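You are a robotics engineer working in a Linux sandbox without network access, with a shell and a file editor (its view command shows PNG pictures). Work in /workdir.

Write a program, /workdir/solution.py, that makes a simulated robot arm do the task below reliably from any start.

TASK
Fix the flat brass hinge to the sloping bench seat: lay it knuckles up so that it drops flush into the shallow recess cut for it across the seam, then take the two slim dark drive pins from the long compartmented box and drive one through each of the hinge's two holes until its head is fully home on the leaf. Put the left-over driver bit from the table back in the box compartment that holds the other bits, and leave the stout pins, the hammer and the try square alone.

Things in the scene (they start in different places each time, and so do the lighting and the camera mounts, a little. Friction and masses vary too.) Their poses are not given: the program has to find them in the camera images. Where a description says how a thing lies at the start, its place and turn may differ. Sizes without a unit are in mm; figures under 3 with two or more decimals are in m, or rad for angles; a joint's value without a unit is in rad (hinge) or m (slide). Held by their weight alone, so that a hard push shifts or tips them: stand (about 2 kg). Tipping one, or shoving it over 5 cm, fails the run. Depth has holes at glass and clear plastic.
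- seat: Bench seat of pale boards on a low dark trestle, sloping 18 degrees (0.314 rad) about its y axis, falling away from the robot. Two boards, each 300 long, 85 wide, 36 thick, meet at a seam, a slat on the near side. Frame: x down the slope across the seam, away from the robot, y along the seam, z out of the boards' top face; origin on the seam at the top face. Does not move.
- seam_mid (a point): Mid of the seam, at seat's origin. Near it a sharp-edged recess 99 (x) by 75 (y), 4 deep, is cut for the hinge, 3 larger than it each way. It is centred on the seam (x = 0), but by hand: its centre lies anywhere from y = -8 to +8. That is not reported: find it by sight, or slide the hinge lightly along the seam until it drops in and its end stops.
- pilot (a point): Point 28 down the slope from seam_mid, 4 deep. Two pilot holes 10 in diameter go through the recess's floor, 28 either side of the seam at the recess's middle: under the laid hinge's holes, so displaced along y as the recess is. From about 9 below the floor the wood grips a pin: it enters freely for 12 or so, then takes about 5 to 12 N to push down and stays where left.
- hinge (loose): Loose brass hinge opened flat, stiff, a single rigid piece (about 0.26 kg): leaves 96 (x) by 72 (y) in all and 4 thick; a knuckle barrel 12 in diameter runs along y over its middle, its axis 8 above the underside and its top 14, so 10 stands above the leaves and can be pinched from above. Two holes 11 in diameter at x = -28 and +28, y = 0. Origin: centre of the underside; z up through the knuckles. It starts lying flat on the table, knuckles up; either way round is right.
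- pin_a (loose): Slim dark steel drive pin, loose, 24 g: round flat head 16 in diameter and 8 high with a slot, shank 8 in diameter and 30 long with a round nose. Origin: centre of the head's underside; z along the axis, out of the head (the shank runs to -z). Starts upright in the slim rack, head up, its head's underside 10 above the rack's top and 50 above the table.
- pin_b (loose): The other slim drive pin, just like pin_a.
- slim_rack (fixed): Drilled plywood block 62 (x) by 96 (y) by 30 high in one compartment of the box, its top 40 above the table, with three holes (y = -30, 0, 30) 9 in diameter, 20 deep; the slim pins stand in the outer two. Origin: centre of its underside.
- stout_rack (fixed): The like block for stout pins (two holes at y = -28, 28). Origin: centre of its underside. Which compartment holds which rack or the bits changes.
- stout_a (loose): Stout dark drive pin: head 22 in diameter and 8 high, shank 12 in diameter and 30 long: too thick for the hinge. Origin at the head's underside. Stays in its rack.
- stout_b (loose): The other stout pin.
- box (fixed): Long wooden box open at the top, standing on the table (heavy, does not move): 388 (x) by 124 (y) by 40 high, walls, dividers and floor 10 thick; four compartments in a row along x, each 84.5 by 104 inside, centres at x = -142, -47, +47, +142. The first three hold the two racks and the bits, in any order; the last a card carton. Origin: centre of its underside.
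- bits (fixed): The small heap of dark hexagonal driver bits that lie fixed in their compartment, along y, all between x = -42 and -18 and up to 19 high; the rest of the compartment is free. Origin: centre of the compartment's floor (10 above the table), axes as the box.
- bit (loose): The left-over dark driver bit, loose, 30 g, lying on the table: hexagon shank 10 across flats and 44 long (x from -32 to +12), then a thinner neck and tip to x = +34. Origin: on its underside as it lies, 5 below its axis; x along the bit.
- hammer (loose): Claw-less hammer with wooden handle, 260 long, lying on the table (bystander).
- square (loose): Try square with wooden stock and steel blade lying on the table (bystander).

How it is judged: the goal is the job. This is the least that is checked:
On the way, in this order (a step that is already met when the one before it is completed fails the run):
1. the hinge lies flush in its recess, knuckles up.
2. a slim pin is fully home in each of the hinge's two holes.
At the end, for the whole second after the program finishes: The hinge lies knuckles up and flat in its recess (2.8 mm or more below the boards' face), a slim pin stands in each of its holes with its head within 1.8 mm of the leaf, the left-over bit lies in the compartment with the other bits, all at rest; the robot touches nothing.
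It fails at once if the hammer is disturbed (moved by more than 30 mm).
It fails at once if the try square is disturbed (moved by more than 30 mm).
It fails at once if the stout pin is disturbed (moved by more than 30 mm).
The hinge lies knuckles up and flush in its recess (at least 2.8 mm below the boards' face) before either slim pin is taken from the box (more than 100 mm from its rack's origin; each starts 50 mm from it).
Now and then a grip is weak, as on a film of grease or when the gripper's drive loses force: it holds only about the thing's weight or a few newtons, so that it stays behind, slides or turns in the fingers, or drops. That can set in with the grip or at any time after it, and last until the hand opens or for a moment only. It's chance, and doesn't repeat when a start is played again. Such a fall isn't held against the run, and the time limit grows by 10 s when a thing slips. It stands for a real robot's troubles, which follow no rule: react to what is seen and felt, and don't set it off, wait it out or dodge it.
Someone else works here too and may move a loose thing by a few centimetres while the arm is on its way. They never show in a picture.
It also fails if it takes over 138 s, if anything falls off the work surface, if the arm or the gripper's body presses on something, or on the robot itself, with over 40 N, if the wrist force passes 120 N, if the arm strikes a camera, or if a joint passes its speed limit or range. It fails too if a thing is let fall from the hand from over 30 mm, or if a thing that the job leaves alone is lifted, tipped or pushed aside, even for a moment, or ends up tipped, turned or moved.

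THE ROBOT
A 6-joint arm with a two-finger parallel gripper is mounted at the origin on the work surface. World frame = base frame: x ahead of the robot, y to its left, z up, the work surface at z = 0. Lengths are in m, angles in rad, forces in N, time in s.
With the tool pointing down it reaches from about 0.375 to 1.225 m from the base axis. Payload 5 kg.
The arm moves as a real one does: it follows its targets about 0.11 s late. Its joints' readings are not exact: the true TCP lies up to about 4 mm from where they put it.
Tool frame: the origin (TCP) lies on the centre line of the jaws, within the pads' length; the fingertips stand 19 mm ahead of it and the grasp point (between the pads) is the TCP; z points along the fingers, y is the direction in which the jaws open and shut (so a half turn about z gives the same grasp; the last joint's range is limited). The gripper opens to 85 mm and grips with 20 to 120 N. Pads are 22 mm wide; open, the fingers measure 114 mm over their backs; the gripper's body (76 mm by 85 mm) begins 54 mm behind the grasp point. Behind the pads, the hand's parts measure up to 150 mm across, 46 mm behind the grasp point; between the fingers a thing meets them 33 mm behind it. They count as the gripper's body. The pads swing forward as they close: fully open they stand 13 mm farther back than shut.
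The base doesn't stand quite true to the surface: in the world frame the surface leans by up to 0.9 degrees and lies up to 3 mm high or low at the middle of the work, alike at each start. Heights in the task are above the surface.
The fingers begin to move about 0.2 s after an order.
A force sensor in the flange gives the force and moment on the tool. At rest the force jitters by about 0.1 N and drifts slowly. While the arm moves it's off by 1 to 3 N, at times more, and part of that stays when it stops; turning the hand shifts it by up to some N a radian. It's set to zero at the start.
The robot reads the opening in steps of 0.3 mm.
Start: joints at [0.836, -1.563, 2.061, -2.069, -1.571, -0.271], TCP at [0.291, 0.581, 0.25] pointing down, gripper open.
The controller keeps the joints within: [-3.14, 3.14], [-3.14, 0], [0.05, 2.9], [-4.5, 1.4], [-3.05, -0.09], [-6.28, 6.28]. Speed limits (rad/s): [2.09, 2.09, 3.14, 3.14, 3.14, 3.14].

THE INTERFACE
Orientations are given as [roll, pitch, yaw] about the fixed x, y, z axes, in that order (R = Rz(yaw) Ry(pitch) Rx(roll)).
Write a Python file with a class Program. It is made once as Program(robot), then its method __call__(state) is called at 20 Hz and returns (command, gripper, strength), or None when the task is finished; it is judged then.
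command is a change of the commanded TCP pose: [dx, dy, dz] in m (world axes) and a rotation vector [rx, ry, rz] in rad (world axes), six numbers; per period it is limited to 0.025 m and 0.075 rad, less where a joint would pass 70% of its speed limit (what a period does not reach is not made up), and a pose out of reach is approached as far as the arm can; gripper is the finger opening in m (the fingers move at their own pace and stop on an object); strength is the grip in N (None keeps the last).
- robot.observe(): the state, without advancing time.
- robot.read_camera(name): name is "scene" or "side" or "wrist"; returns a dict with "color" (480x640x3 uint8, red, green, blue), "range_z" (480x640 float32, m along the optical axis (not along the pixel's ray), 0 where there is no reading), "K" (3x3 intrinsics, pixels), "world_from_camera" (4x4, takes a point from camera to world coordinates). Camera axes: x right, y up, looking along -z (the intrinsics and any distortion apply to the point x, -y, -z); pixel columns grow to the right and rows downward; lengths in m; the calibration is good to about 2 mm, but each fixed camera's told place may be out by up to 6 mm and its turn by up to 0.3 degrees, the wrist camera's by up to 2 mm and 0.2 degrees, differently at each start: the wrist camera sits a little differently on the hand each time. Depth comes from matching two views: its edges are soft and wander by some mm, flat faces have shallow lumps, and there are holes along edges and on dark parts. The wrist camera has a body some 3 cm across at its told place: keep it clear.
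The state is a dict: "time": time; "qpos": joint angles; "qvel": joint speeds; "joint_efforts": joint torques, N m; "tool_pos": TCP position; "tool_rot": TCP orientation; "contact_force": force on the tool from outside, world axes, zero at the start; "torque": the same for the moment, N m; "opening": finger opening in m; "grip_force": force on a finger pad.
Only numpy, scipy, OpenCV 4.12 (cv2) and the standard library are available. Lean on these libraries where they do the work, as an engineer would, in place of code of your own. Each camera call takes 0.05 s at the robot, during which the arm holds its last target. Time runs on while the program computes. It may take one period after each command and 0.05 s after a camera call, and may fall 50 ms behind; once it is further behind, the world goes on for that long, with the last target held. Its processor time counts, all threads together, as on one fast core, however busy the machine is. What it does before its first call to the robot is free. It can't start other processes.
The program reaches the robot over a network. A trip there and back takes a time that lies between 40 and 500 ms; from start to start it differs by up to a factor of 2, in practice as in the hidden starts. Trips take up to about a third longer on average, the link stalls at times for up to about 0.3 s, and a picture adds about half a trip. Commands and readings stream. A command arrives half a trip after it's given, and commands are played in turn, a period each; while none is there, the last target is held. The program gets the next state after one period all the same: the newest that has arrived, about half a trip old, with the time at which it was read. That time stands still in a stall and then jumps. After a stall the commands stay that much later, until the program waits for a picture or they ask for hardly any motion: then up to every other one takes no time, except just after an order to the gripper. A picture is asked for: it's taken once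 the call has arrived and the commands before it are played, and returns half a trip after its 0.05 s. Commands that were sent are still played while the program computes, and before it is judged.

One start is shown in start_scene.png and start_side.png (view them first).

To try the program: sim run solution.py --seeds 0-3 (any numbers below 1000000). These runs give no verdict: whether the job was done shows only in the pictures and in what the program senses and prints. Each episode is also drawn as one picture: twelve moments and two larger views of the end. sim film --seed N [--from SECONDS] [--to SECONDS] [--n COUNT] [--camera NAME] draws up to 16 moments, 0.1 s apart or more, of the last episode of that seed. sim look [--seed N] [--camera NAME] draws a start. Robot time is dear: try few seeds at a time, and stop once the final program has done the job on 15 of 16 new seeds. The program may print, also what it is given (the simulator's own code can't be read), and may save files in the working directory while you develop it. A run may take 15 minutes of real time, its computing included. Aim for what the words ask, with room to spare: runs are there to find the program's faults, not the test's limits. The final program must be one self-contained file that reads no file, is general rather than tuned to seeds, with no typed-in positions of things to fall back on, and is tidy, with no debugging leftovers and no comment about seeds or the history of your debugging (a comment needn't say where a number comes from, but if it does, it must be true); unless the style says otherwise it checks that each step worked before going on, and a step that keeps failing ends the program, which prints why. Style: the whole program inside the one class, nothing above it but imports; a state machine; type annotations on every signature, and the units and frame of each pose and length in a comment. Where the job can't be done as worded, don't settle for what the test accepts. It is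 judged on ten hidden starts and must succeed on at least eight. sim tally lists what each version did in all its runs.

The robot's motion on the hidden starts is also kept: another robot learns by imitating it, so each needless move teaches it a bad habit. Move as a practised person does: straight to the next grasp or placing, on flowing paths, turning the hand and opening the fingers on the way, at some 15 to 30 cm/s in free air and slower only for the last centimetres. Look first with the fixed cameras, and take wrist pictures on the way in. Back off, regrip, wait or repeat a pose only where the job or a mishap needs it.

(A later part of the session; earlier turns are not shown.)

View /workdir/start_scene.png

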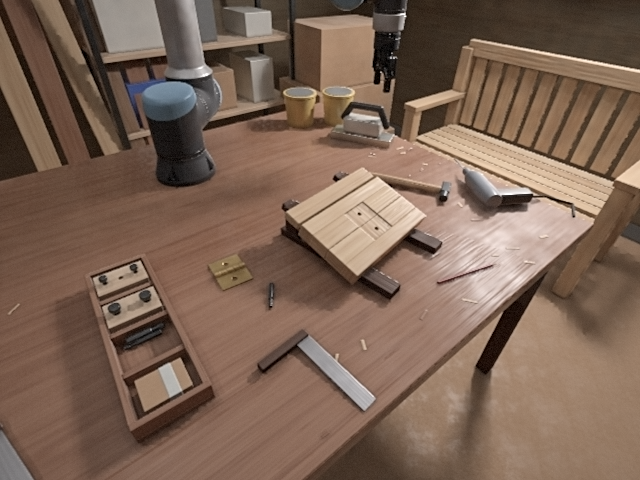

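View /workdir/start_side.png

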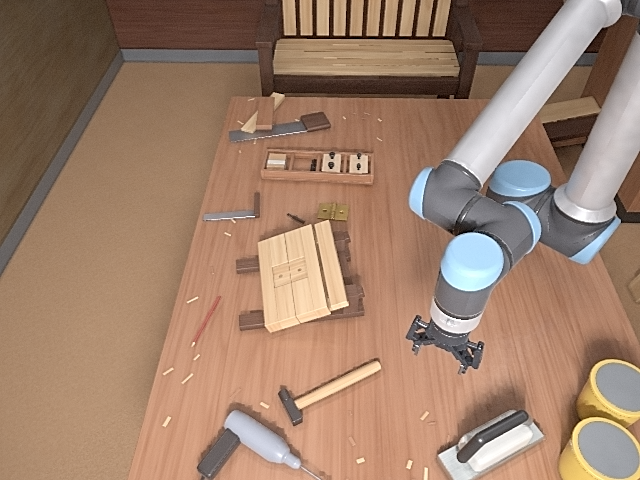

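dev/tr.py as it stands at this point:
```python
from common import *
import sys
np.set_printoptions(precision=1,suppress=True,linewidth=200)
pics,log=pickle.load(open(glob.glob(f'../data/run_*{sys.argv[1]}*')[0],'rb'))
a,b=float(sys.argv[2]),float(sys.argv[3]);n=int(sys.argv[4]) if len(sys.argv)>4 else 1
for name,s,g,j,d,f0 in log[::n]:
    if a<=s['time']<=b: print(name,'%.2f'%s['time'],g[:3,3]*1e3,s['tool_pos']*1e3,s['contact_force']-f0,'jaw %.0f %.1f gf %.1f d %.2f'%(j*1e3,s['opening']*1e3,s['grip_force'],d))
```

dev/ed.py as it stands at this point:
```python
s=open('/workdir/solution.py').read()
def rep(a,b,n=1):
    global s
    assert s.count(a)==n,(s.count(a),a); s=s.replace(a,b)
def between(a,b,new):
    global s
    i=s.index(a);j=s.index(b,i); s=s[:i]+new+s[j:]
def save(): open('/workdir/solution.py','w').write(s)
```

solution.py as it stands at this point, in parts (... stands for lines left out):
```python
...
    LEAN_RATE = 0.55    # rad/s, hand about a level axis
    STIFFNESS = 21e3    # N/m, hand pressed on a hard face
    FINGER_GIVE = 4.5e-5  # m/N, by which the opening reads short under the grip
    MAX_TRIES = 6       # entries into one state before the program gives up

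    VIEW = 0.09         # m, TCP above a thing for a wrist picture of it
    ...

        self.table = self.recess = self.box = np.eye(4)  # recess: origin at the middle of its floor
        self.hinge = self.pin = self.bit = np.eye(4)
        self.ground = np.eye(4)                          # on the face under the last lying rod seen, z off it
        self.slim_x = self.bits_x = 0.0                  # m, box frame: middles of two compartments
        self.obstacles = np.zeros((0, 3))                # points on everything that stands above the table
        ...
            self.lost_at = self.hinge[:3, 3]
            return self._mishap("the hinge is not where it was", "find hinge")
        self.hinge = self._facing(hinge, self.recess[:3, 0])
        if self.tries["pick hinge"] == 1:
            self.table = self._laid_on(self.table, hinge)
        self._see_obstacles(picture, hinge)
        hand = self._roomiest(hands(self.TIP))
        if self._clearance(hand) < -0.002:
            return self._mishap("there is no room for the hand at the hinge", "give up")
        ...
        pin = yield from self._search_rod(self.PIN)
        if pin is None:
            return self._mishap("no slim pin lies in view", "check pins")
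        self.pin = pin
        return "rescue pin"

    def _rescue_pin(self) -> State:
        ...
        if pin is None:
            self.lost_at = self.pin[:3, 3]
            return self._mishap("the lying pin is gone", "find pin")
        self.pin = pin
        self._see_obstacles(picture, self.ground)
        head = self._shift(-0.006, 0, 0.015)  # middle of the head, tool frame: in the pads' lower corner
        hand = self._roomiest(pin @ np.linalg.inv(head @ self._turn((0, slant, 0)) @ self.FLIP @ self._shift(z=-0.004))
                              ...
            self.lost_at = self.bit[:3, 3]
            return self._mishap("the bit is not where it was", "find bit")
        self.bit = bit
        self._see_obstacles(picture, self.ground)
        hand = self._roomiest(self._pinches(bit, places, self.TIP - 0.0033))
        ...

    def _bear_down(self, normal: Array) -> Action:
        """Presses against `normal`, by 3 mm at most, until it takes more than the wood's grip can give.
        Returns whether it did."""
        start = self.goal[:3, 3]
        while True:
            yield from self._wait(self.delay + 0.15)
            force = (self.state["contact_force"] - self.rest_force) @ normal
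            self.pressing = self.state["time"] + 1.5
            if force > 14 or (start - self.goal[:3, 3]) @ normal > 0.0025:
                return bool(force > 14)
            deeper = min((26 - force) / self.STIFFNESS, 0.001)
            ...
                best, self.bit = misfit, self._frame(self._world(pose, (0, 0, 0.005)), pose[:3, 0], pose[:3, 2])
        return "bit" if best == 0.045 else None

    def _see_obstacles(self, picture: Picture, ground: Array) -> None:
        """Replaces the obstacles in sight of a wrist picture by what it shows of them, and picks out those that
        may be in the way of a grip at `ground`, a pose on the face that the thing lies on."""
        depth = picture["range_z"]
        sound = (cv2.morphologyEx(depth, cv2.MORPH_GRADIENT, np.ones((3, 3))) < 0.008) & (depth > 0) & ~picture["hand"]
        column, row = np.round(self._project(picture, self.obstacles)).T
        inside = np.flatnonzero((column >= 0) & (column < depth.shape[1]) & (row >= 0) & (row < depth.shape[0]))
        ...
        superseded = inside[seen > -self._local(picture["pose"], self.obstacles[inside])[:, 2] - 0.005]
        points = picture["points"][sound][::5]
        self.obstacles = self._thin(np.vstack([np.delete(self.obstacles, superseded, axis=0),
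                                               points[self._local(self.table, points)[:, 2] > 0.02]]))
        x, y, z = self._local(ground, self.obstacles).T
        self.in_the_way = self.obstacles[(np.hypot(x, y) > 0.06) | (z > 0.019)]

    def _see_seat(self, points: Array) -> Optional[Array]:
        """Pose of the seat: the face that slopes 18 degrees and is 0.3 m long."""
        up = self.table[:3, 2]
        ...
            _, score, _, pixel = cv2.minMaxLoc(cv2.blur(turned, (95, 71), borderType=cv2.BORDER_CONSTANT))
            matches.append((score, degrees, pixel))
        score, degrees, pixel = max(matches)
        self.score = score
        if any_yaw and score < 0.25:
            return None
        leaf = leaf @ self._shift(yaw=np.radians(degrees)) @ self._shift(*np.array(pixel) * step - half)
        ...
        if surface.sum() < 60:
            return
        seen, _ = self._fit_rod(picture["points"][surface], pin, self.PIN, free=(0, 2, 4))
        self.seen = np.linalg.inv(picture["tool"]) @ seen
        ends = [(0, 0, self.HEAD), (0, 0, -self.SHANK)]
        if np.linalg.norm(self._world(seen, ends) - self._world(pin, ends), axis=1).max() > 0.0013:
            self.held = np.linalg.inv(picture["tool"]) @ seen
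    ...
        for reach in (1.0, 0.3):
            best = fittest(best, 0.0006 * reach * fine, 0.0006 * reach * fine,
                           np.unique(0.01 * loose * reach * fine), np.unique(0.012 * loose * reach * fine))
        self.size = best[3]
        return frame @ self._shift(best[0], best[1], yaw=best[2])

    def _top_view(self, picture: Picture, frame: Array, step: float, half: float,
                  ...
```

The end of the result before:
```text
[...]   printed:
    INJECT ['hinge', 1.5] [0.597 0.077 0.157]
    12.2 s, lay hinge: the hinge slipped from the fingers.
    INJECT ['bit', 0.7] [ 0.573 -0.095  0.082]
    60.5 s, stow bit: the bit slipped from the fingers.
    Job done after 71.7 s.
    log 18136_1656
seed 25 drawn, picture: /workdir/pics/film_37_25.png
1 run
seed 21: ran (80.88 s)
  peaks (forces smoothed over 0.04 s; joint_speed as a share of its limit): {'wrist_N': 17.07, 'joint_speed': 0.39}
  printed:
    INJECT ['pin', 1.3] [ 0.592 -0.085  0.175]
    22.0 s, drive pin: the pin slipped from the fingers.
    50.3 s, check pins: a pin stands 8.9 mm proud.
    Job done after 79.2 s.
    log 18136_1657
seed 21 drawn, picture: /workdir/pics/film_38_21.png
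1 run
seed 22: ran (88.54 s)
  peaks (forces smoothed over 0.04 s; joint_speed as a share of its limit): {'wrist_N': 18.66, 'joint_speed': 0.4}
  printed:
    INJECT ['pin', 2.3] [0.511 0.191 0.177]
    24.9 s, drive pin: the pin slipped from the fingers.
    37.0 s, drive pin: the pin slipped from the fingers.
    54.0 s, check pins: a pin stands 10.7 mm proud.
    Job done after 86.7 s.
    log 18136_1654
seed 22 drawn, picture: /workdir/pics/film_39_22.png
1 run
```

```bash
cd /workdir/dev; python3 tr.py 1654 34.5 37.3 3 | cut -c1-150; python3 - <<'E'
from ed import *
between("    def _see_obstacles(","        depth = picture[\"range_z\"]\n        sound",'''    def _see_obstacles(self, picture: Picture, thing: Array, low: tuple, high: tuple) -> None:
        """Replaces the obstacles in sight of a wrist picture by what it shows of them, and picks out those that may
        be in the way of a grip: all but the ground and the thing itself, which fills the box from `low` to `high`
        (m, in the frame `thing`)."""
''')
between("points[self._local(self.table, points)[:, 2] > 0.02]]))\n        x, y","    def _see_seat",'''points[self._local(self.table, points)[:, 2] > 0.007]]))
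        local, over_ground = self._local(thing, self.obstacles), self._local(self.ground, self.obstacles)
        itself = np.all((local > np.subtract(low, 0.005)) & (local < np.add(high, 0.005)), axis=1)
        ground = (np.linalg.norm(over_ground, axis=1) < 0.08) & (over_ground[:, 2] < 0.007)
        self.in_the_way = self.obstacles[~itself & ~ground]

''')
rep('''        if self.tries["pick hinge"] == 1:
            self.table = self._laid_on(self.table, hinge)
        self._see_obstacles(picture, hinge)
''','''        if self.tries["pick hinge"] == 1:  # it still lies on the table, and so corrects the scene camera's heights
            self.obstacles = self.obstacles + (0, 0, self._local(self.table, hinge[:3, 3])[2])
            self.table = self._laid_on(self.table, hinge)
        self.ground = hinge
        self._see_obstacles(picture, hinge, (-0.048, -0.036, 0), (0.048, 0.036, 0.014))
''')
rep('''        self.pin = pin
        self._see_obstacles(picture, self.ground)''','''        self.pin = pin
        self._see_obstacles(picture, pin, (-0.008, -0.008, -self.SHANK), (0.008, 0.008, self.HEAD))''')
rep("self._see_obstacles(picture, self.ground)","self._see_obstacles(picture, bit, (-0.006, -0.006, -0.034), (0.006, 0.006, 0.032))")
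rep("on the face under the last lying rod seen, z off it","on the face under the thing to be gripped, z off it")
rep('''        Returns whether it did."""''','''        Returns whether that happened about where it was expected."""''')
between('''            if force > 14 or''','''            deeper =''','''            further = (start - self.goal[:3, 3]) @ normal
            if force > 14 or further > 0.0025:
                return bool(force > 14 and further < 0.0009)
''')
rep("MAX_TRIES = 6 ","MAX_TRIES = 7 ")
rep("        self.score = score\n","")
rep("        self.size = best[3]\n","")
rep('''        self.seen = np.linalg.inv(picture["tool"]) @ seen
''','')
save()
E
cat ../solution.py
```

View /workdir/pics/film_39_22.png

```text
rescue pin 34.52 [751.2 198.1  22. ] [730.3 214.8  68.1] [ 1.2  3.  -1.5] jaw 28 28.0 gf 0.0 d 0.70
rescue pin 34.69 [751.2 198.1  18.5] [745.8 203.   57.8] [ 1.2  1.4 -1.1] jaw 28 28.0 gf 0.0 d 0.70
rescue pin 34.81 [751.2 198.1  17.9] [750.8 199.   47.2] [ 1.7  1.5 -1.2] jaw 0 28.0 gf 0.0 d 0.70
rescue pin 34.93 [751.2 198.1  17.9] [751.3 198.3  36.4] [ 0.7  1.5 -1.4] jaw 0 28.0 gf 0.0 d 0.70
rescue pin 35.11 [751.2 198.1  17.9] [751.2 198.2  26.2] [ 0.4  1.7 -0.5] jaw 0 28.0 gf 0.0 d 0.70
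rescue pin 35.23 [751.2 198.1  17.9] [751.2 198.1  21.8] [ 1.1  1.2 -0.3] jaw 0 28.0 gf 0.0 d 0.70
rescue pin 35.47 [751.2 198.1  17.9] [751.1 198.1  18. ] [ 0.9  1.6 -0.6] jaw 0 28.0 gf 0.0 d 0.70
rescue pin 35.61 [751.2 198.1  17.9] [751.2 198.1  17.9] [ 0.2  1.4 -0.8] jaw 0 14.7 gf 13.8 d 0.70
rescue pin 35.74 [751.2 198.1  17.9] [751.2 198.1  18. ] [ 0.3  1.6 -0.2] jaw 0 13.3 gf 39.0 d 0.70
drive pin 35.88 [751.2 198.2  23.9] [751.2 198.1  18. ] [ 0.6  1.8 -0.1] jaw 0 13.3 gf 39.0 d 0.70
drive pin 36.01 [751.4 198.3  36.9] [751.2 198.1  18. ] [ 0.8  1.4 -0.3] jaw 0 13.3 gf 39.0 d 0.70
drive pin 36.19 [749.2 198.9  57.8] [751.2 198.1  18. ] [ 0.6  1.6 -0.2] jaw 0 13.3 gf 39.0 d 0.70
drive pin 36.33 [733.2 201.6  76.1] [751.1 198.1  18.2] [ 0.8  1.6 -1.3] jaw 0 13.3 gf 38.9 d 0.70
drive pin 36.52 [714.2 204.5  88.5] [751.1 198.2  25.2] [ 0.8  1.9 -1.1] jaw 0 13.3 gf 39.0 d 0.60
drive pin 36.64 [698.3 207.   96.7] [751.2 198.3  36.2] [ 0.8  0.3 -3.3] jaw 0 15.8 gf 2.4 d 0.60
drive pin 36.76 [684.1 209.1 103.2] [750.2 198.6  51.3] [ 2.1  1.7 -1.6] jaw 0 12.2 gf 0.0 d 0.65
drive pin 36.98 [675.9 210.4 106.8] [731.4 201.7  77. ] [ 1.6  1.9 -0.5] jaw 0 0.0 gf 0.0 d 0.60
rescue pin 37.06 [678.  210.4 106.6] [721.1 203.4  84.3] [ 1.8  1.6 -0.1] jaw 28 0.0 gf 0.0 d 0.65
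rescue pin 37.26 [686.5 210.  104.8] [699.  206.9  96.4] [ 0.4  1.3 -1.7] jaw 28 0.0 gf 0.0 d 0.60
from collections import Counter, deque
from itertools import product
from typing import Any, Callable, Generator, Iterable, Iterator, Optional

import cv2
import numpy as np
from scipy import interpolate, ndimage, optimize, spatial
from scipy.spatial.transform import Rotation


class Program:
    """Lays the hinge in its recess, drives the two slim pins and puts the spare bit away.

    A state machine: each state is a generator that yields one order per period and returns the name of the
    next state. The scene camera gives the rough layout; a wrist picture on the way in gives each exact pose.

    Units: lengths in m, angles in rad, forces in N, times in s, throughout.
    Poses are 4x4 matrices that take a thing's own frame (as in the task) to the world, unless a comment names
    another frame. Points are in the world frame unless a comment names another. A pin and the bit are both
    treated as rods: z along the axis, towards the thick end.
    """

    Array = np.ndarray
    Picture = dict[str, Any]
    Order = tuple[np.ndarray, float, float]
    State = Generator[Order, None, str]
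    Action = Generator[Order, None, Any]

    class Slip(Exception):
        """The held thing has left the hand."""

    class Bump(Exception):
        """The hand has met something hard."""

    PERIOD = 0.05       # s
    FREE_SPEED = 0.28   # m/s, TCP in free air
    ACCELERATION = 0.7  # m/s^2, TCP
    TURN_RATE = 1.2     # rad/s, hand about its own axis
    LEAN_RATE = 0.55    # rad/s, hand about a level axis
    STIFFNESS = 21e3    # N/m, hand pressed on a hard face
    FINGER_GIVE = 4.5e-5  # m/N, by which the opening reads short under the grip
    MAX_TRIES = 7       # entries into one state before the program gives up

    VIEW = 0.09         # m, TCP above a thing for a wrist picture of it
    FLIP = np.diag([1.0, -1.0, -1.0, 1.0])          # half turn about x: from a frame to a tool that points at it
    LOADS = {"": (0.04, 0.019), "hinge": (0.07, 0.025), "pin": (0.04, 0.052), "bit": (0.045, 0.022)}
    # LOADS: m, how far the fingers and what they hold reach beside and below the TCP

    BRASS_TONE = 48.0   # see _tone

    TIP = 0.019         # m, fingertips along tool z, jaws nearly shut
    LEAF = 0.004        # m, leaf thickness and recess depth
    HOLES = (-0.028, 0.028)                         # m, x in the hinge and recess frames
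    HEAD = 0.008        # m, height and radius of a slim pin's head
    SHANK = 0.030       # m, length of a pin's shank
    COMPARTMENTS = (-0.142, -0.047, 0.047, 0.142)   # m, x in the box frame
    # m, rod frame: the cylinders (z from, z to, radius) that the wrist camera sees of a slim pin and of the bit
    PIN = ((0.0, 0.008, 0.0074), (-0.029, 0.0, 0.0035))
    BIT = ((-0.012, 0.032, 0.0053), (-0.034, -0.012, 0.0035))

    def __init__(self, robot: Any) -> None:
        cv2.setNumThreads(1)
        self.robot = robot
        self.rng = np.random.default_rng(0)
        self.states: dict[str, Callable[[], Program.State]] = {
            "survey": self._survey,
            "pick hinge": self._pick_hinge, "lay hinge": self._lay_hinge, "check hinge": self._check_hinge,
            "find hinge": self._find_hinge,
            "pick pin": self._pick_pin, "drive pin": self._drive_pin, "check pins": self._check_pins,
            "press pin": self._press_pin, "find pin": self._find_pin, "rescue pin": self._rescue_pin,
            "shift pin": self._shift_pin,
            "pick bit": self._pick_bit, "stow bit": self._stow_bit, "check bit": self._check_bit,
            "find bit": self._find_bit, "recover": self._recover,
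        }
        self.name = self.name_before = "survey"
        self.running: Optional[Program.State] = self._survey()
        self.tries: Counter[str] = Counter()
        self.trouble = ""

        self.state: dict[str, Any] = {}
        self.sent: deque[np.ndarray] = deque(maxlen=30)  # latest commanded TCP positions, newest first
        self.delay = 0.5                                 # s, from an order until its effect is read back
        self.rest_force = np.zeros(3)                    # N, world axes: the reading when nothing is touched
        self.pressing = 0.0                              # s, until when readings may show an intended push
        self.goal = np.eye(4)                            # commanded TCP pose
        self.yaw = 0.0                                   # rad, commanded yaw of the hand, not wrapped
        self.way_out = np.zeros(3)                       # m, world axes: straight stretch that frees the hand
        self.jaws, self.strength = 0.085, 40.0           # ordered opening (m) and grip (N)
        self.camera_in_tool = np.eye(4)                  # told pose of the wrist camera, tool frame
        self.mount_error = np.zeros(3)                   # m, tool frame: true minus told camera position
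        self.wood_tone = 37.0                            # see _tone: of the wood around the hinge

        self.table = self.recess = self.box = np.eye(4)  # recess: origin at the middle of its floor
        self.hinge = self.pin = self.bit = np.eye(4)
        self.ground = np.eye(4)                          # on the face under the thing to be gripped, z off it
        self.slim_x = self.bits_x = 0.0                  # m, box frame: middles of two compartments
        self.obstacles = np.zeros((0, 3))                # points on everything that stands above the table
        self.in_the_way = np.zeros((0, 3))               # the obstacles less the thing to be gripped and its ground
        self.open_table = np.zeros(3)                    # a point on the table with room all round
        self.held = np.eye(4)                            # pose of the gripped thing, tool frame
        self.holding, self.held_width = "", 0.0          # name of the gripped thing, opening on it (m)
        self.gripped_in, self.gripped_at = "", np.zeros(3)  # state and TCP position of the last grip
        self.barrel_yaw = 0.0                            # rad, hinge frame: puts the camera away from the seat
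        self.lost_at = np.zeros(3)                       # TCP position where a thing left the hand
        self.lay_nudge = np.zeros(2)                     # m, recess frame: correction after a failed laying
        self.empty_holes = list(self.HOLES)
        self.proud = (0.0, 0.0)                          # m: x of a hole, gap under the head of its pin

    def __call__(self, state: dict[str, Any]) -> Optional[Order]:
        if not self.state:
            self.goal = self._tool(state)
        self.state = state
        while self.running is not None:
            try:
                return next(self.running)
            except StopIteration as finished:
                self._enter(finished.value)
            except self.Slip:
                lost, self.holding = self.holding, ""
                stayed_behind = np.linalg.norm(self.lost_at - self.gripped_at) < 0.05
                self._enter(self._mishap(f"the {lost} slipped from the fingers",
                                         self.gripped_in if stayed_behind else f"find {lost}"))
            except self.Bump:
                self._enter(self._mishap("the hand met something", "recover"))
        return None

    def _enter(self, name: str) -> None:
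        """Switches to the named state, or ends the program."""
        self.tries[name] += 1
        self.running = None
        if name == "done":
            print(f"Job done after {self.state['time']:.1f} s.")
        elif name == "give up" or self.tries[name] > self.MAX_TRIES:
            print(f"Giving up in '{self.name}': {self.trouble}.")
        else:
            self.name_before, self.name, self.running = self.name, name, self.states[name]()

    def _mishap(self, trouble: str, next_state: str) -> str:
        """Reports what went wrong and passes on the state that deals with it."""
        self.trouble = trouble
        print(f"{self.state['time']:.1f} s, {self.name}: {trouble}.")
        return next_state

    # ------------------------------------------------------------------ states

    def _survey(self) -> State:
        """Finds the layout with the scene camera and calibrates the wrist camera on the open fingers."""
        yield self._order(self.goal)
        missing = self._see_layout(self._picture("scene"))
        if missing:
            return self._mishap(f"the {missing} is not to be seen", "survey")
        if not self._calibrate_wrist():
            return self._mishap("the wrist camera does not show the open pads", "survey")
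        self.barrel_yaw = np.copysign(np.pi / 2, self._local(self.recess, self.hinge[:3, 3])[1])
        return "pick hinge"

    def _pick_hinge(self) -> State:
        """Pinches the barrel, off its middle if the hand would otherwise touch the seat."""
        def hands(height: float) -> Iterator[np.ndarray]:
            for lean, along in product((0, -0.25, 0.25), (0, 0.008, -0.008, 0.016, -0.016, 0.024, -0.024, 0.03, -0.03)):
                grasp = self._hand(self.hinge, self.LEAF + 0.001 + 0.011 * abs(lean), self.barrel_yaw)
                yield grasp @ self._shift(x=along) @ self._turn((0, lean, 0)) @ self._shift(z=-height)

        self.jaws, self.in_the_way = 0.034, self.obstacles
        yield from self._travel(self._roomiest(hands(self.VIEW - 0.005)))
        picture = yield from self._look()
        hinge = self._see_hinge(picture, self.hinge, 0.1)
        if hinge is None:
            self.lost_at = self.hinge[:3, 3]
            return self._mishap("the hinge is not where it was", "find hinge")
        self.hinge = self._facing(hinge, self.recess[:3, 0])
        if self.tries["pick hinge"] == 1:  # it still lies on the table, and so corrects the scene camera's heights
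            self.obstacles = self.obstacles + (0, 0, self._local(self.table, hinge[:3, 3])[2])
            self.table = self._laid_on(self.table, hinge)
        self.ground = hinge
        self._see_obstacles(picture, hinge, (-0.048, -0.036, 0), (0.048, 0.036, 0.014))
        hand = self._roomiest(hands(self.TIP))
        if self._clearance(hand) < -0.002:
            return self._mishap("there is no room for the hand at the hinge", "give up")
        yield from self._approach(hand, 0.02, along=hinge[:3, 2])
        if not (yield from self._grip("hinge", self.hinge, 0.012, 55.0)):
            return self._mishap("the fingers did not close on the barrel", "pick hinge")
        yield from self._draw_out_hinge()
        return "lay hinge"

    def _draw_out_hinge(self) -> Action:
        """Slides the gripped hinge out sideways if it lies under the edge of the seat."""
        points = self._local(self.hinge, self.in_the_way)
        points = points[points[:, 2] > 0.018, :2]
        above = np.all(np.abs(points) < (0.05, 0.038), axis=1)
        if above.sum() > 3:
            away = -points[above].mean(axis=0) / np.linalg.norm(points[above].mean(axis=0))
            far = next((far for far in np.arange(0.01, 0.1, 0.01)
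                        if not np.all(np.abs(points - far * away) < (0.058, 0.046), axis=1).any()), 0.1)
            target = self._shift(*self.hinge[:3, :3] @ (*far * away, 0.003)) @ self.goal
            yield from self._follow(np.linspace(self.goal[:3, 3], target[:3, 3], 30), target, 0.002, 0.002, 0.0)

    def _lay_hinge(self) -> State:
        """Holds the hinge where the pilot holes show past its end, measures both and sets it in."""
        past = -np.copysign(0.034, self.barrel_yaw)
        yield from self._travel(self._carrying(self.recess @ self._shift(0, past, 0.07)))
        picture = yield from self._look()
        recess = self._see_recess(picture)
        hinge = self._see_hinge(picture, picture["tool"] @ self.held, 0.08, any_yaw=False)
        if hinge is not None:
            self.held = np.linalg.inv(picture["tool"]) @ hinge
        if recess is None:
            return self._mishap("the pilot holes are not to be seen", "lay hinge")
        self.recess = recess
        self.hinge = recess @ self._shift(*self.lay_nudge, 0.0014)
        yield from self._approach(self._carrying(self.hinge), 0.015, creep=0.004)
        yield from self._release(0.03)
        return "check hinge"

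    def _check_hinge(self) -> State:
        """Looks back on the way up to see that all four corners are down in the recess."""
        yield from self._travel(self._hand(self.recess, self.VIEW, self.barrel_yaw))
        picture = yield from self._look()
        if not self._see_laid_hinge(picture, any_yaw=True):
            self.lost_at = self.recess[:3, 3]
            return self._mishap("the hinge is not at the recess", "find hinge")
        if not self._hinge_is_flush(self.recess):
            downhill = self.hinge[:3, 2] @ self.recess[:3, :2]
            self.lay_nudge += 0.0008 * downhill / max(np.linalg.norm(downhill), 0.03)
            return self._mishap("the hinge rides on the rim of the recess", "pick hinge")
        return "pick pin"

    def _find_hinge(self) -> State:
        """Looks for a hinge that was dropped or moved."""
        for view in self._search_views():
            yield from self._travel(view)
< truncated lines 251-927 >
...` of its head's upper face."""
        local = self._local(top, picture["points"])
        face = (np.hypot(local[..., 0], local[..., 1]) < 0.006) & (np.abs(local[..., 2]) < 0.004)
        top = top @ self._shift(z=float(np.median(local[face, 2])))
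        rim = self._circle(0.0, self.PIN[0][2])
        camera = self._local(top, picture["pose"][:3, 3])[:2]
        far_side = rim[:, 2:] @ camera < 0.2 * np.linalg.norm(camera)  # on the near side the flank hides the edge
        return self._snap(picture, top, rim[far_side], True, rigid=True) @ self._shift(z=-self.HEAD)

    def _see_racked_pins(self, picture: Picture) -> list[Array]:
        """Poses of the slim pins that stand in their rack."""
        rack = self.box @ self._shift(self.slim_x, z=0.04)  # middle of the rack's top
        x, y, z = cv2.split(self._local(rack, picture["points"]))
        around = (np.abs(x) < 0.04) & (np.abs(y) < 0.058) & ~picture["hand"]
        if np.sum(around & (np.abs(z) < 0.01)) < 2000:
            return []
        rack = self._laid_on(rack, self._fit_plane(picture["points"][around & (np.abs(z) < 0.01)], 0.0012))
        points = picture["points"][around]
        points = points[np.abs(self._local(rack, points)[:, 2] - 0.021) < 0.0055]
        pins = []
        for part in self._clusters(points, 0.002, 150):
            local = self._local(rack, points[part])
            low, high = np.percentile(local, (2, 98), axis=0)
            if np.all(np.abs(high - low - 0.014)[:2] < 0.004):
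                x, y, _ = (low + high) / 2
                pins.append(self._see_head(picture, rack @ self._shift(x, y, np.median(local[:, 2]))))
        return pins

    @staticmethod
    def _tone(hsv: Array) -> Array:
        """How yellow and how deep a colour is: hue in degrees plus 25 times saturation."""
        return hsv[..., 0] + 25 * hsv[..., 1]

    @staticmethod
    def _steel(picture: Picture) -> Array:
        """Mask of the pixels that are grey or black and not the hand."""
        red, _, blue = cv2.split(cv2.blur(picture["color"].astype(np.float32), (3, 3)))
        return ((red - blue < 0.13 * red + 6) | (red < 0.4 * cv2.blur(red, (61, 61)))) & ~picture["hand"]

    def _see_lying_rod(self, picture: Picture, shape: tuple, near: Array) -> Optional[Array]:
        """Pose of the loose rod that lies nearest to the pose `near`, with x off the face that it lies on.
        Also notes that face as the ground."""
        points = picture["points"][::2, ::2][~(self._steel(picture) | picture["hand"])[::2, ::2]]
        radius = shape[0][2]
        for rod in sorted(self._see_rods(picture, shape), key=lambda rod: np.linalg.norm(rod[:2, 3] - near[:2, 3])):
            in_heap = np.all(np.abs(self._local(self.box, rod[:3, 3]) - (self.bits_x - 0.03, 0, 0.018)) < (0.014, 0.05, 0.012))
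            below = points[(np.linalg.norm(points - rod[:3, 3], axis=1) < 0.035) & (points[:, 2] < rod[2, 3] + 0.002)]
            if (in_heap and shape is self.BIT) or len(below) < 30:
                continue
            ground = self._fit_plane(below, 0.0012)
            if ground[2, 2] < 0.9:
                ground = self._frame(rod[:3, 3] - radius * self.table[:3, 2], self.table[:3, 2], self.table[:3, 0])
            height = self._local(ground, rod[:3, 3])[2]
            if height > radius - 0.003:
                self.ground = self._laid_on(self._shift(*rod[:3, 3]), ground)
                sunk = max(radius - 0.0005 - height, 0)
                return self._frame(rod[:3, 3] + sunk * ground[:3, 2], rod[:3, 2], ground[:3, 2])
        return None

    def _see_rods(self, picture: Picture, shape: tuple) -> list[Array]:
        """Poses of the steel rods of the given shape that lie in view."""
        height = cv2.medianBlur(np.nan_to_num(picture["points"][..., 2], nan=1.0), 5)
        steel = self._steel(picture) & (cv2.morphologyEx(height, cv2.MORPH_TOPHAT, np.ones((61, 61))) > 0.003)
        labels, _ = ndimage.label(cv2.morphologyEx(steel.astype(np.uint8), cv2.MORPH_CLOSE, np.ones((7, 7))))
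        length = shape[0][1] - shape[1][0]
        rods = []
        for label in np.flatnonzero(np.bincount(labels.ravel())[1:] > 120) + 1:
            points = picture["points"][(labels == label) & steel & (picture["range_z"] > 0)]
            if len(points) < 80:
                continue
            axis = np.linalg.eigh(np.cov(points.T))[1][:, 2]
            rough = self._frame(points.mean(axis=0), axis, self.table[:3, 2])
            low, high = np.percentile(self._local(rough, points), (1, 99), axis=0)
            if abs(high[2] - low[2] - length) > 0.2 * length or high[1] - low[1] > 0.02 or abs(axis[2]) > 0.75:
                continue
            middle = rough @ self._shift(-0.003, 0, (low[2] + high[2]) / 2)
            fits = [self._fit_rod(points, middle @ turn @ self._shift(z=length / 2 - shape[0][1]), shape)
                    for turn in (np.eye(4), self.FLIP)]
            pose, misfit = min(fits, key=lambda fit: fit[1])
            if misfit < 0.001:
                rods.append(pose)
        return rods

    def _fit_rod(self, points: Array, rough: Array, shape: tuple, free: tuple = (0, 1, 2, 3, 4)) -> tuple[Array, float]:
        """Fits a rod's surface to points by moving the pose `rough` in the `free` ones of its five ways (along
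        x, y, z, about x, y). Returns the pose and the mean misfit (m)."""
        local = self._local(rough, points[::len(points) // 400 + 1]).astype(float)

        def moved(change: np.ndarray) -> np.ndarray:
            x, y, z, roll, pitch = change @ np.diag([0.001, 0.001, 0.001, 0.05, 0.05])[list(free)]
            return self._shift(x, y, z) @ self._turn((roll, pitch, 0))

        def gaps(change: np.ndarray) -> np.ndarray:
            x, y, z = self._local(moved(change), local).T
            return 1000 * np.min([self._box_distance(np.column_stack([np.hypot(x, y) - radius,
                                                                      np.maximum(low - z, z - high)]))
                                  for low, high, radius in shape], axis=0)

        fit = optimize.least_squares(gaps, np.zeros(len(free)), loss="soft_l1", f_scale=0.5, max_nfev=15)
        return rough @ moved(fit.x), float(np.mean(np.abs(fit.fun))) / 1000

    def _snap(self, picture: Picture, frame: Array, outline: Array, dark_inside: bool, rigid: bool = False) -> Array:
        """Slides `frame` in its plane by a few mm until the outline lies on edges in the picture. Unless `rigid`, it
        also turns, and the outline may grow or shrink a little to take up the camera's error of scale.
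        Each row of the outline is a point (x, y in m, in `frame`) and its outward normal."""
        step, half = 0.00025, float(np.abs(outline[:, :2]).max()) + 0.008
        colour, height = self._top_view(picture, frame, step, half)
        shade = cv2.GaussianBlur(np.log(colour + 25), (0, 0), 1.2)
        hidden = cv2.dilate(cv2.medianBlur((height > 0.004).astype(np.uint8), 3), np.ones((9, 9))) > 0
        slopes = [cv2.Sobel(shade, cv2.CV_32F, 1 - k, k) * ~hidden[..., None] for k in (0, 1)]
        x, y, normal_x, normal_y = outline.T.astype(np.float32)

        def fittest(centre: np.ndarray, *spreads: np.ndarray) -> np.ndarray:
            trials = centre + np.stack(np.meshgrid(*spreads), -1).reshape(-1, 4)
            dx, dy, angle, size = trials.T[..., None].astype(np.float32)
            columns, rows = (size * x - angle * y + dx + half) / step, (size * y + angle * x + dy + half) / step
            across = sum(cv2.remap(slope, columns, rows, cv2.INTER_LINEAR) * normal[:, None]
                         for slope, normal in zip(slopes, (normal_x, normal_y)))
            contrast = (across if dark_inside else np.abs(across)) @ np.ones(3, np.float32)
            return trials[np.argmax(np.arcsinh(contrast).sum(axis=1))]

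        loose, wide, fine = float(not rigid), np.linspace(-0.003, 0.003, 13), np.linspace(-1, 1, 5)
        best = fittest(np.array([0, 0, 0, 1.0]), wide, wide, np.unique(loose * np.linspace(-0.045, 0.045, 9)), fine[2:3])
        for reach in (1.0, 0.3):
            best = fittest(best, 0.0006 * reach * fine, 0.0006 * reach * fine,
                           np.unique(0.01 * loose * reach * fine), np.unique(0.012 * loose * reach * fine))
        return frame @ self._shift(best[0], best[1], yaw=best[2])

    def _top_view(self, picture: Picture, frame: Array, step: float, half: float,
                  layer: Optional[Array] = None) -> tuple[Array, Array]:
        """The picture's colour (or another layer) laid onto the xy plane of `frame`, over +-`half` at `step` per
        pixel, and the height above that plane of what each pixel shows."""
        size = (round(2 * half / step) + 1,) * 2
        to_camera = (np.linalg.inv(picture["pose"]) @ frame)[:3, [0, 1, 3]]
        warp = picture["K"] @ np.diag([1, -1, -1]) @ to_camera @ [[step, 0, -half], [0, step, -half], [0, 0, 1]]
        layer = picture["color"] if layer is None else layer
        height = np.where(picture["hand"], 1, self._local(frame, picture["points"])[..., 2])
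        return (cv2.warpPerspective(layer.astype(np.float32), warp, size, flags=cv2.INTER_LINEAR | cv2.WARP_INVERSE_MAP),
                cv2.warpPerspective(height, warp, size, flags=cv2.INTER_NEAREST | cv2.WARP_INVERSE_MAP, borderValue=1))

    def _project(self, picture: Picture, points: Array) -> Array:
        """Pixel (column, row) of each point."""
        pixels = (self._local(picture["pose"], points) * (1, -1, -1)) @ picture["K"].T
        return pixels[..., :2] / pixels[..., 2:]

    def _fit_plane(self, points: Array, tolerance: float) -> Array:
        """A frame, z upwards, on the plane that has most points within `tolerance` (RANSAC, then least squares)."""
        points = points[::len(points) // 4000 + 1].astype(float)
        a, b, c = points[self.rng.integers(len(points), size=(3, 60))]
        normals = np.cross(b - a, c - a)
        near = np.abs(points @ normals.T - np.sum(a * normals, axis=1)) < tolerance * np.linalg.norm(normals, axis=1)
        near = near[:, np.argmax(near.sum(axis=0))]
        for _ in range(3):
            centre, normal = points[near].mean(axis=0), np.linalg.eigh(np.cov(points[near].T))[1][:, 0]
            near = np.abs((points - centre) @ normal) < tolerance
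        return self._frame(centre, np.copysign(1, normal[2]) * normal, np.array([1.0, 0, 0]))

    def _rectangle(self, points: Array) -> tuple[Array, float, float]:
        """Pose on the table (x along its length), length and width of the least rectangle around the points."""
        (x, y), sides, degrees = cv2.minAreaRect(self._local(self.table, points)[:, :2].astype(np.float32))
        yaw = np.radians(degrees) + (0 if sides[0] > sides[1] else np.pi / 2)
        return self.table @ self._shift(x, y, yaw=np.arctan(np.tan(yaw))), max(sides), min(sides)

    @staticmethod
    def _clusters(points: Array, cell: float, least: int) -> Iterator[Array]:
        """Masks of the groups of at least `least` points that hang together on a grid seen from above."""
        if len(points) >= least:
            cells = ((points[:, :2] - points[:, :2].min(axis=0)) / cell).astype(int)
            grid = np.zeros(cells.max(axis=0) + 1, bool)
            grid[tuple(cells.T)] = True
            labels = ndimage.label(grid, np.ones((3, 3)))[0][tuple(cells.T)]
            for label in np.flatnonzero(np.bincount(labels) >= least):
                yield labels == label

    @staticmethod
    def _thin(points: Array) -> Array:
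        """One point per occupied 6 mm cube."""
        return points[np.unique(np.floor(points / 0.006).astype(np.int64) @ (1, 1 << 10, 1 << 20), return_index=True)[1]]

    @staticmethod
    def _circle(x: float, radius: float) -> Array:
        """Outline (see _snap) of a circle about (x, 0)."""
        angles = np.linspace(0, 2 * np.pi, 40, endpoint=False)
        normals = np.column_stack([np.cos(angles), np.sin(angles)])
        return np.hstack([(x, 0) + radius * normals, normals])

    @staticmethod
    def _seam(start: float, end: float) -> Array:
        """Outline (see _snap) of the dark gap between the boards, from y = `start` to `end`."""
        return np.vstack([np.linspace((0.0005 * side, start, side, 0), (0.0005 * side, end, side, 0), 30)
                          for side in (-1, 1)])

    # ------------------------------------------------------------------ geometry

    @staticmethod
    def _shift(x: float = 0.0, y: float = 0.0, z: float = 0.0, yaw: float = 0.0) -> Array:
        """The pose at (x, y, z), turned by `yaw` about z."""
        cos, sin = np.cos(yaw), np.sin(yaw)
        return np.array([[cos, -sin, 0, x], [sin, cos, 0, y], [0, 0, 1, z], [0, 0, 0, 1]], float)

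    @staticmethod
    def _turn(rotation_vector: Any) -> Array:
        """The pose that is turned about the origin by a rotation vector."""
        pose = np.eye(4)
        pose[:3, :3] = Rotation.from_rotvec(rotation_vector).as_matrix()
        return pose

    @staticmethod
    def _frame(origin: Array, z_axis: Array, towards: Array) -> Array:
        """The pose at `origin` with the given z axis and its x axis as near to `towards` as can be."""
        z = z_axis / np.linalg.norm(z_axis)
        y = np.cross(z, towards)
        y /= np.linalg.norm(y)
        return np.vstack([np.column_stack([np.cross(y, z), y, z, origin]), (0, 0, 0, 1)])

    def _facing(self, pose: Array, direction: Array) -> Array:
        """`pose`, turned half round about z if that brings its x axis nearer to `direction`."""
        return pose if pose[:3, 0] @ direction > 0 else pose @ self._shift(yaw=np.pi)

    def _laid_on(self, pose: Array, plane: Array) -> Array:
        """`pose` moved and tilted onto the xy plane of `plane`."""
        origin = pose[:3, 3] - self._local(plane, pose[:3, 3])[2] * plane[:3, 2]
        return self._frame(origin, plane[:3, 2], pose[:3, 0])

    @staticmethod
    def _local(frame: Array, points: Array) -> Array:
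        """Points (last axis x, y, z) expressed in `frame`."""
        if points.ndim == 3:
            return cv2.transform(points, np.linalg.inv(frame)[:3])
        return ((points - frame[:3, 3]) @ frame[:3, :3]).astype(points.dtype)

    @staticmethod
    def _world(frame: Array, points: Any) -> Array:
        """Points given in `frame`, expressed in its parent frame."""
        return np.asarray(points) @ frame[:3, :3].T + frame[:3, 3]

    @staticmethod
    def _box_distance(excess: Array) -> Array:
        """Signed distance to a box, from how far each point (row) lies beyond its faces along each axis."""
        return np.linalg.norm(np.maximum(excess, 0), axis=-1) + np.minimum(excess.max(axis=-1), 0)

    @staticmethod
    def _tool(state: dict[str, Any]) -> Array:
        """The TCP pose in a state."""
        pose = np.eye(4)
        pose[:3, :3], pose[:3, 3] = Rotation.from_euler("xyz", state["tool_rot"]).as_matrix(), state["tool_pos"]
        return pose
```

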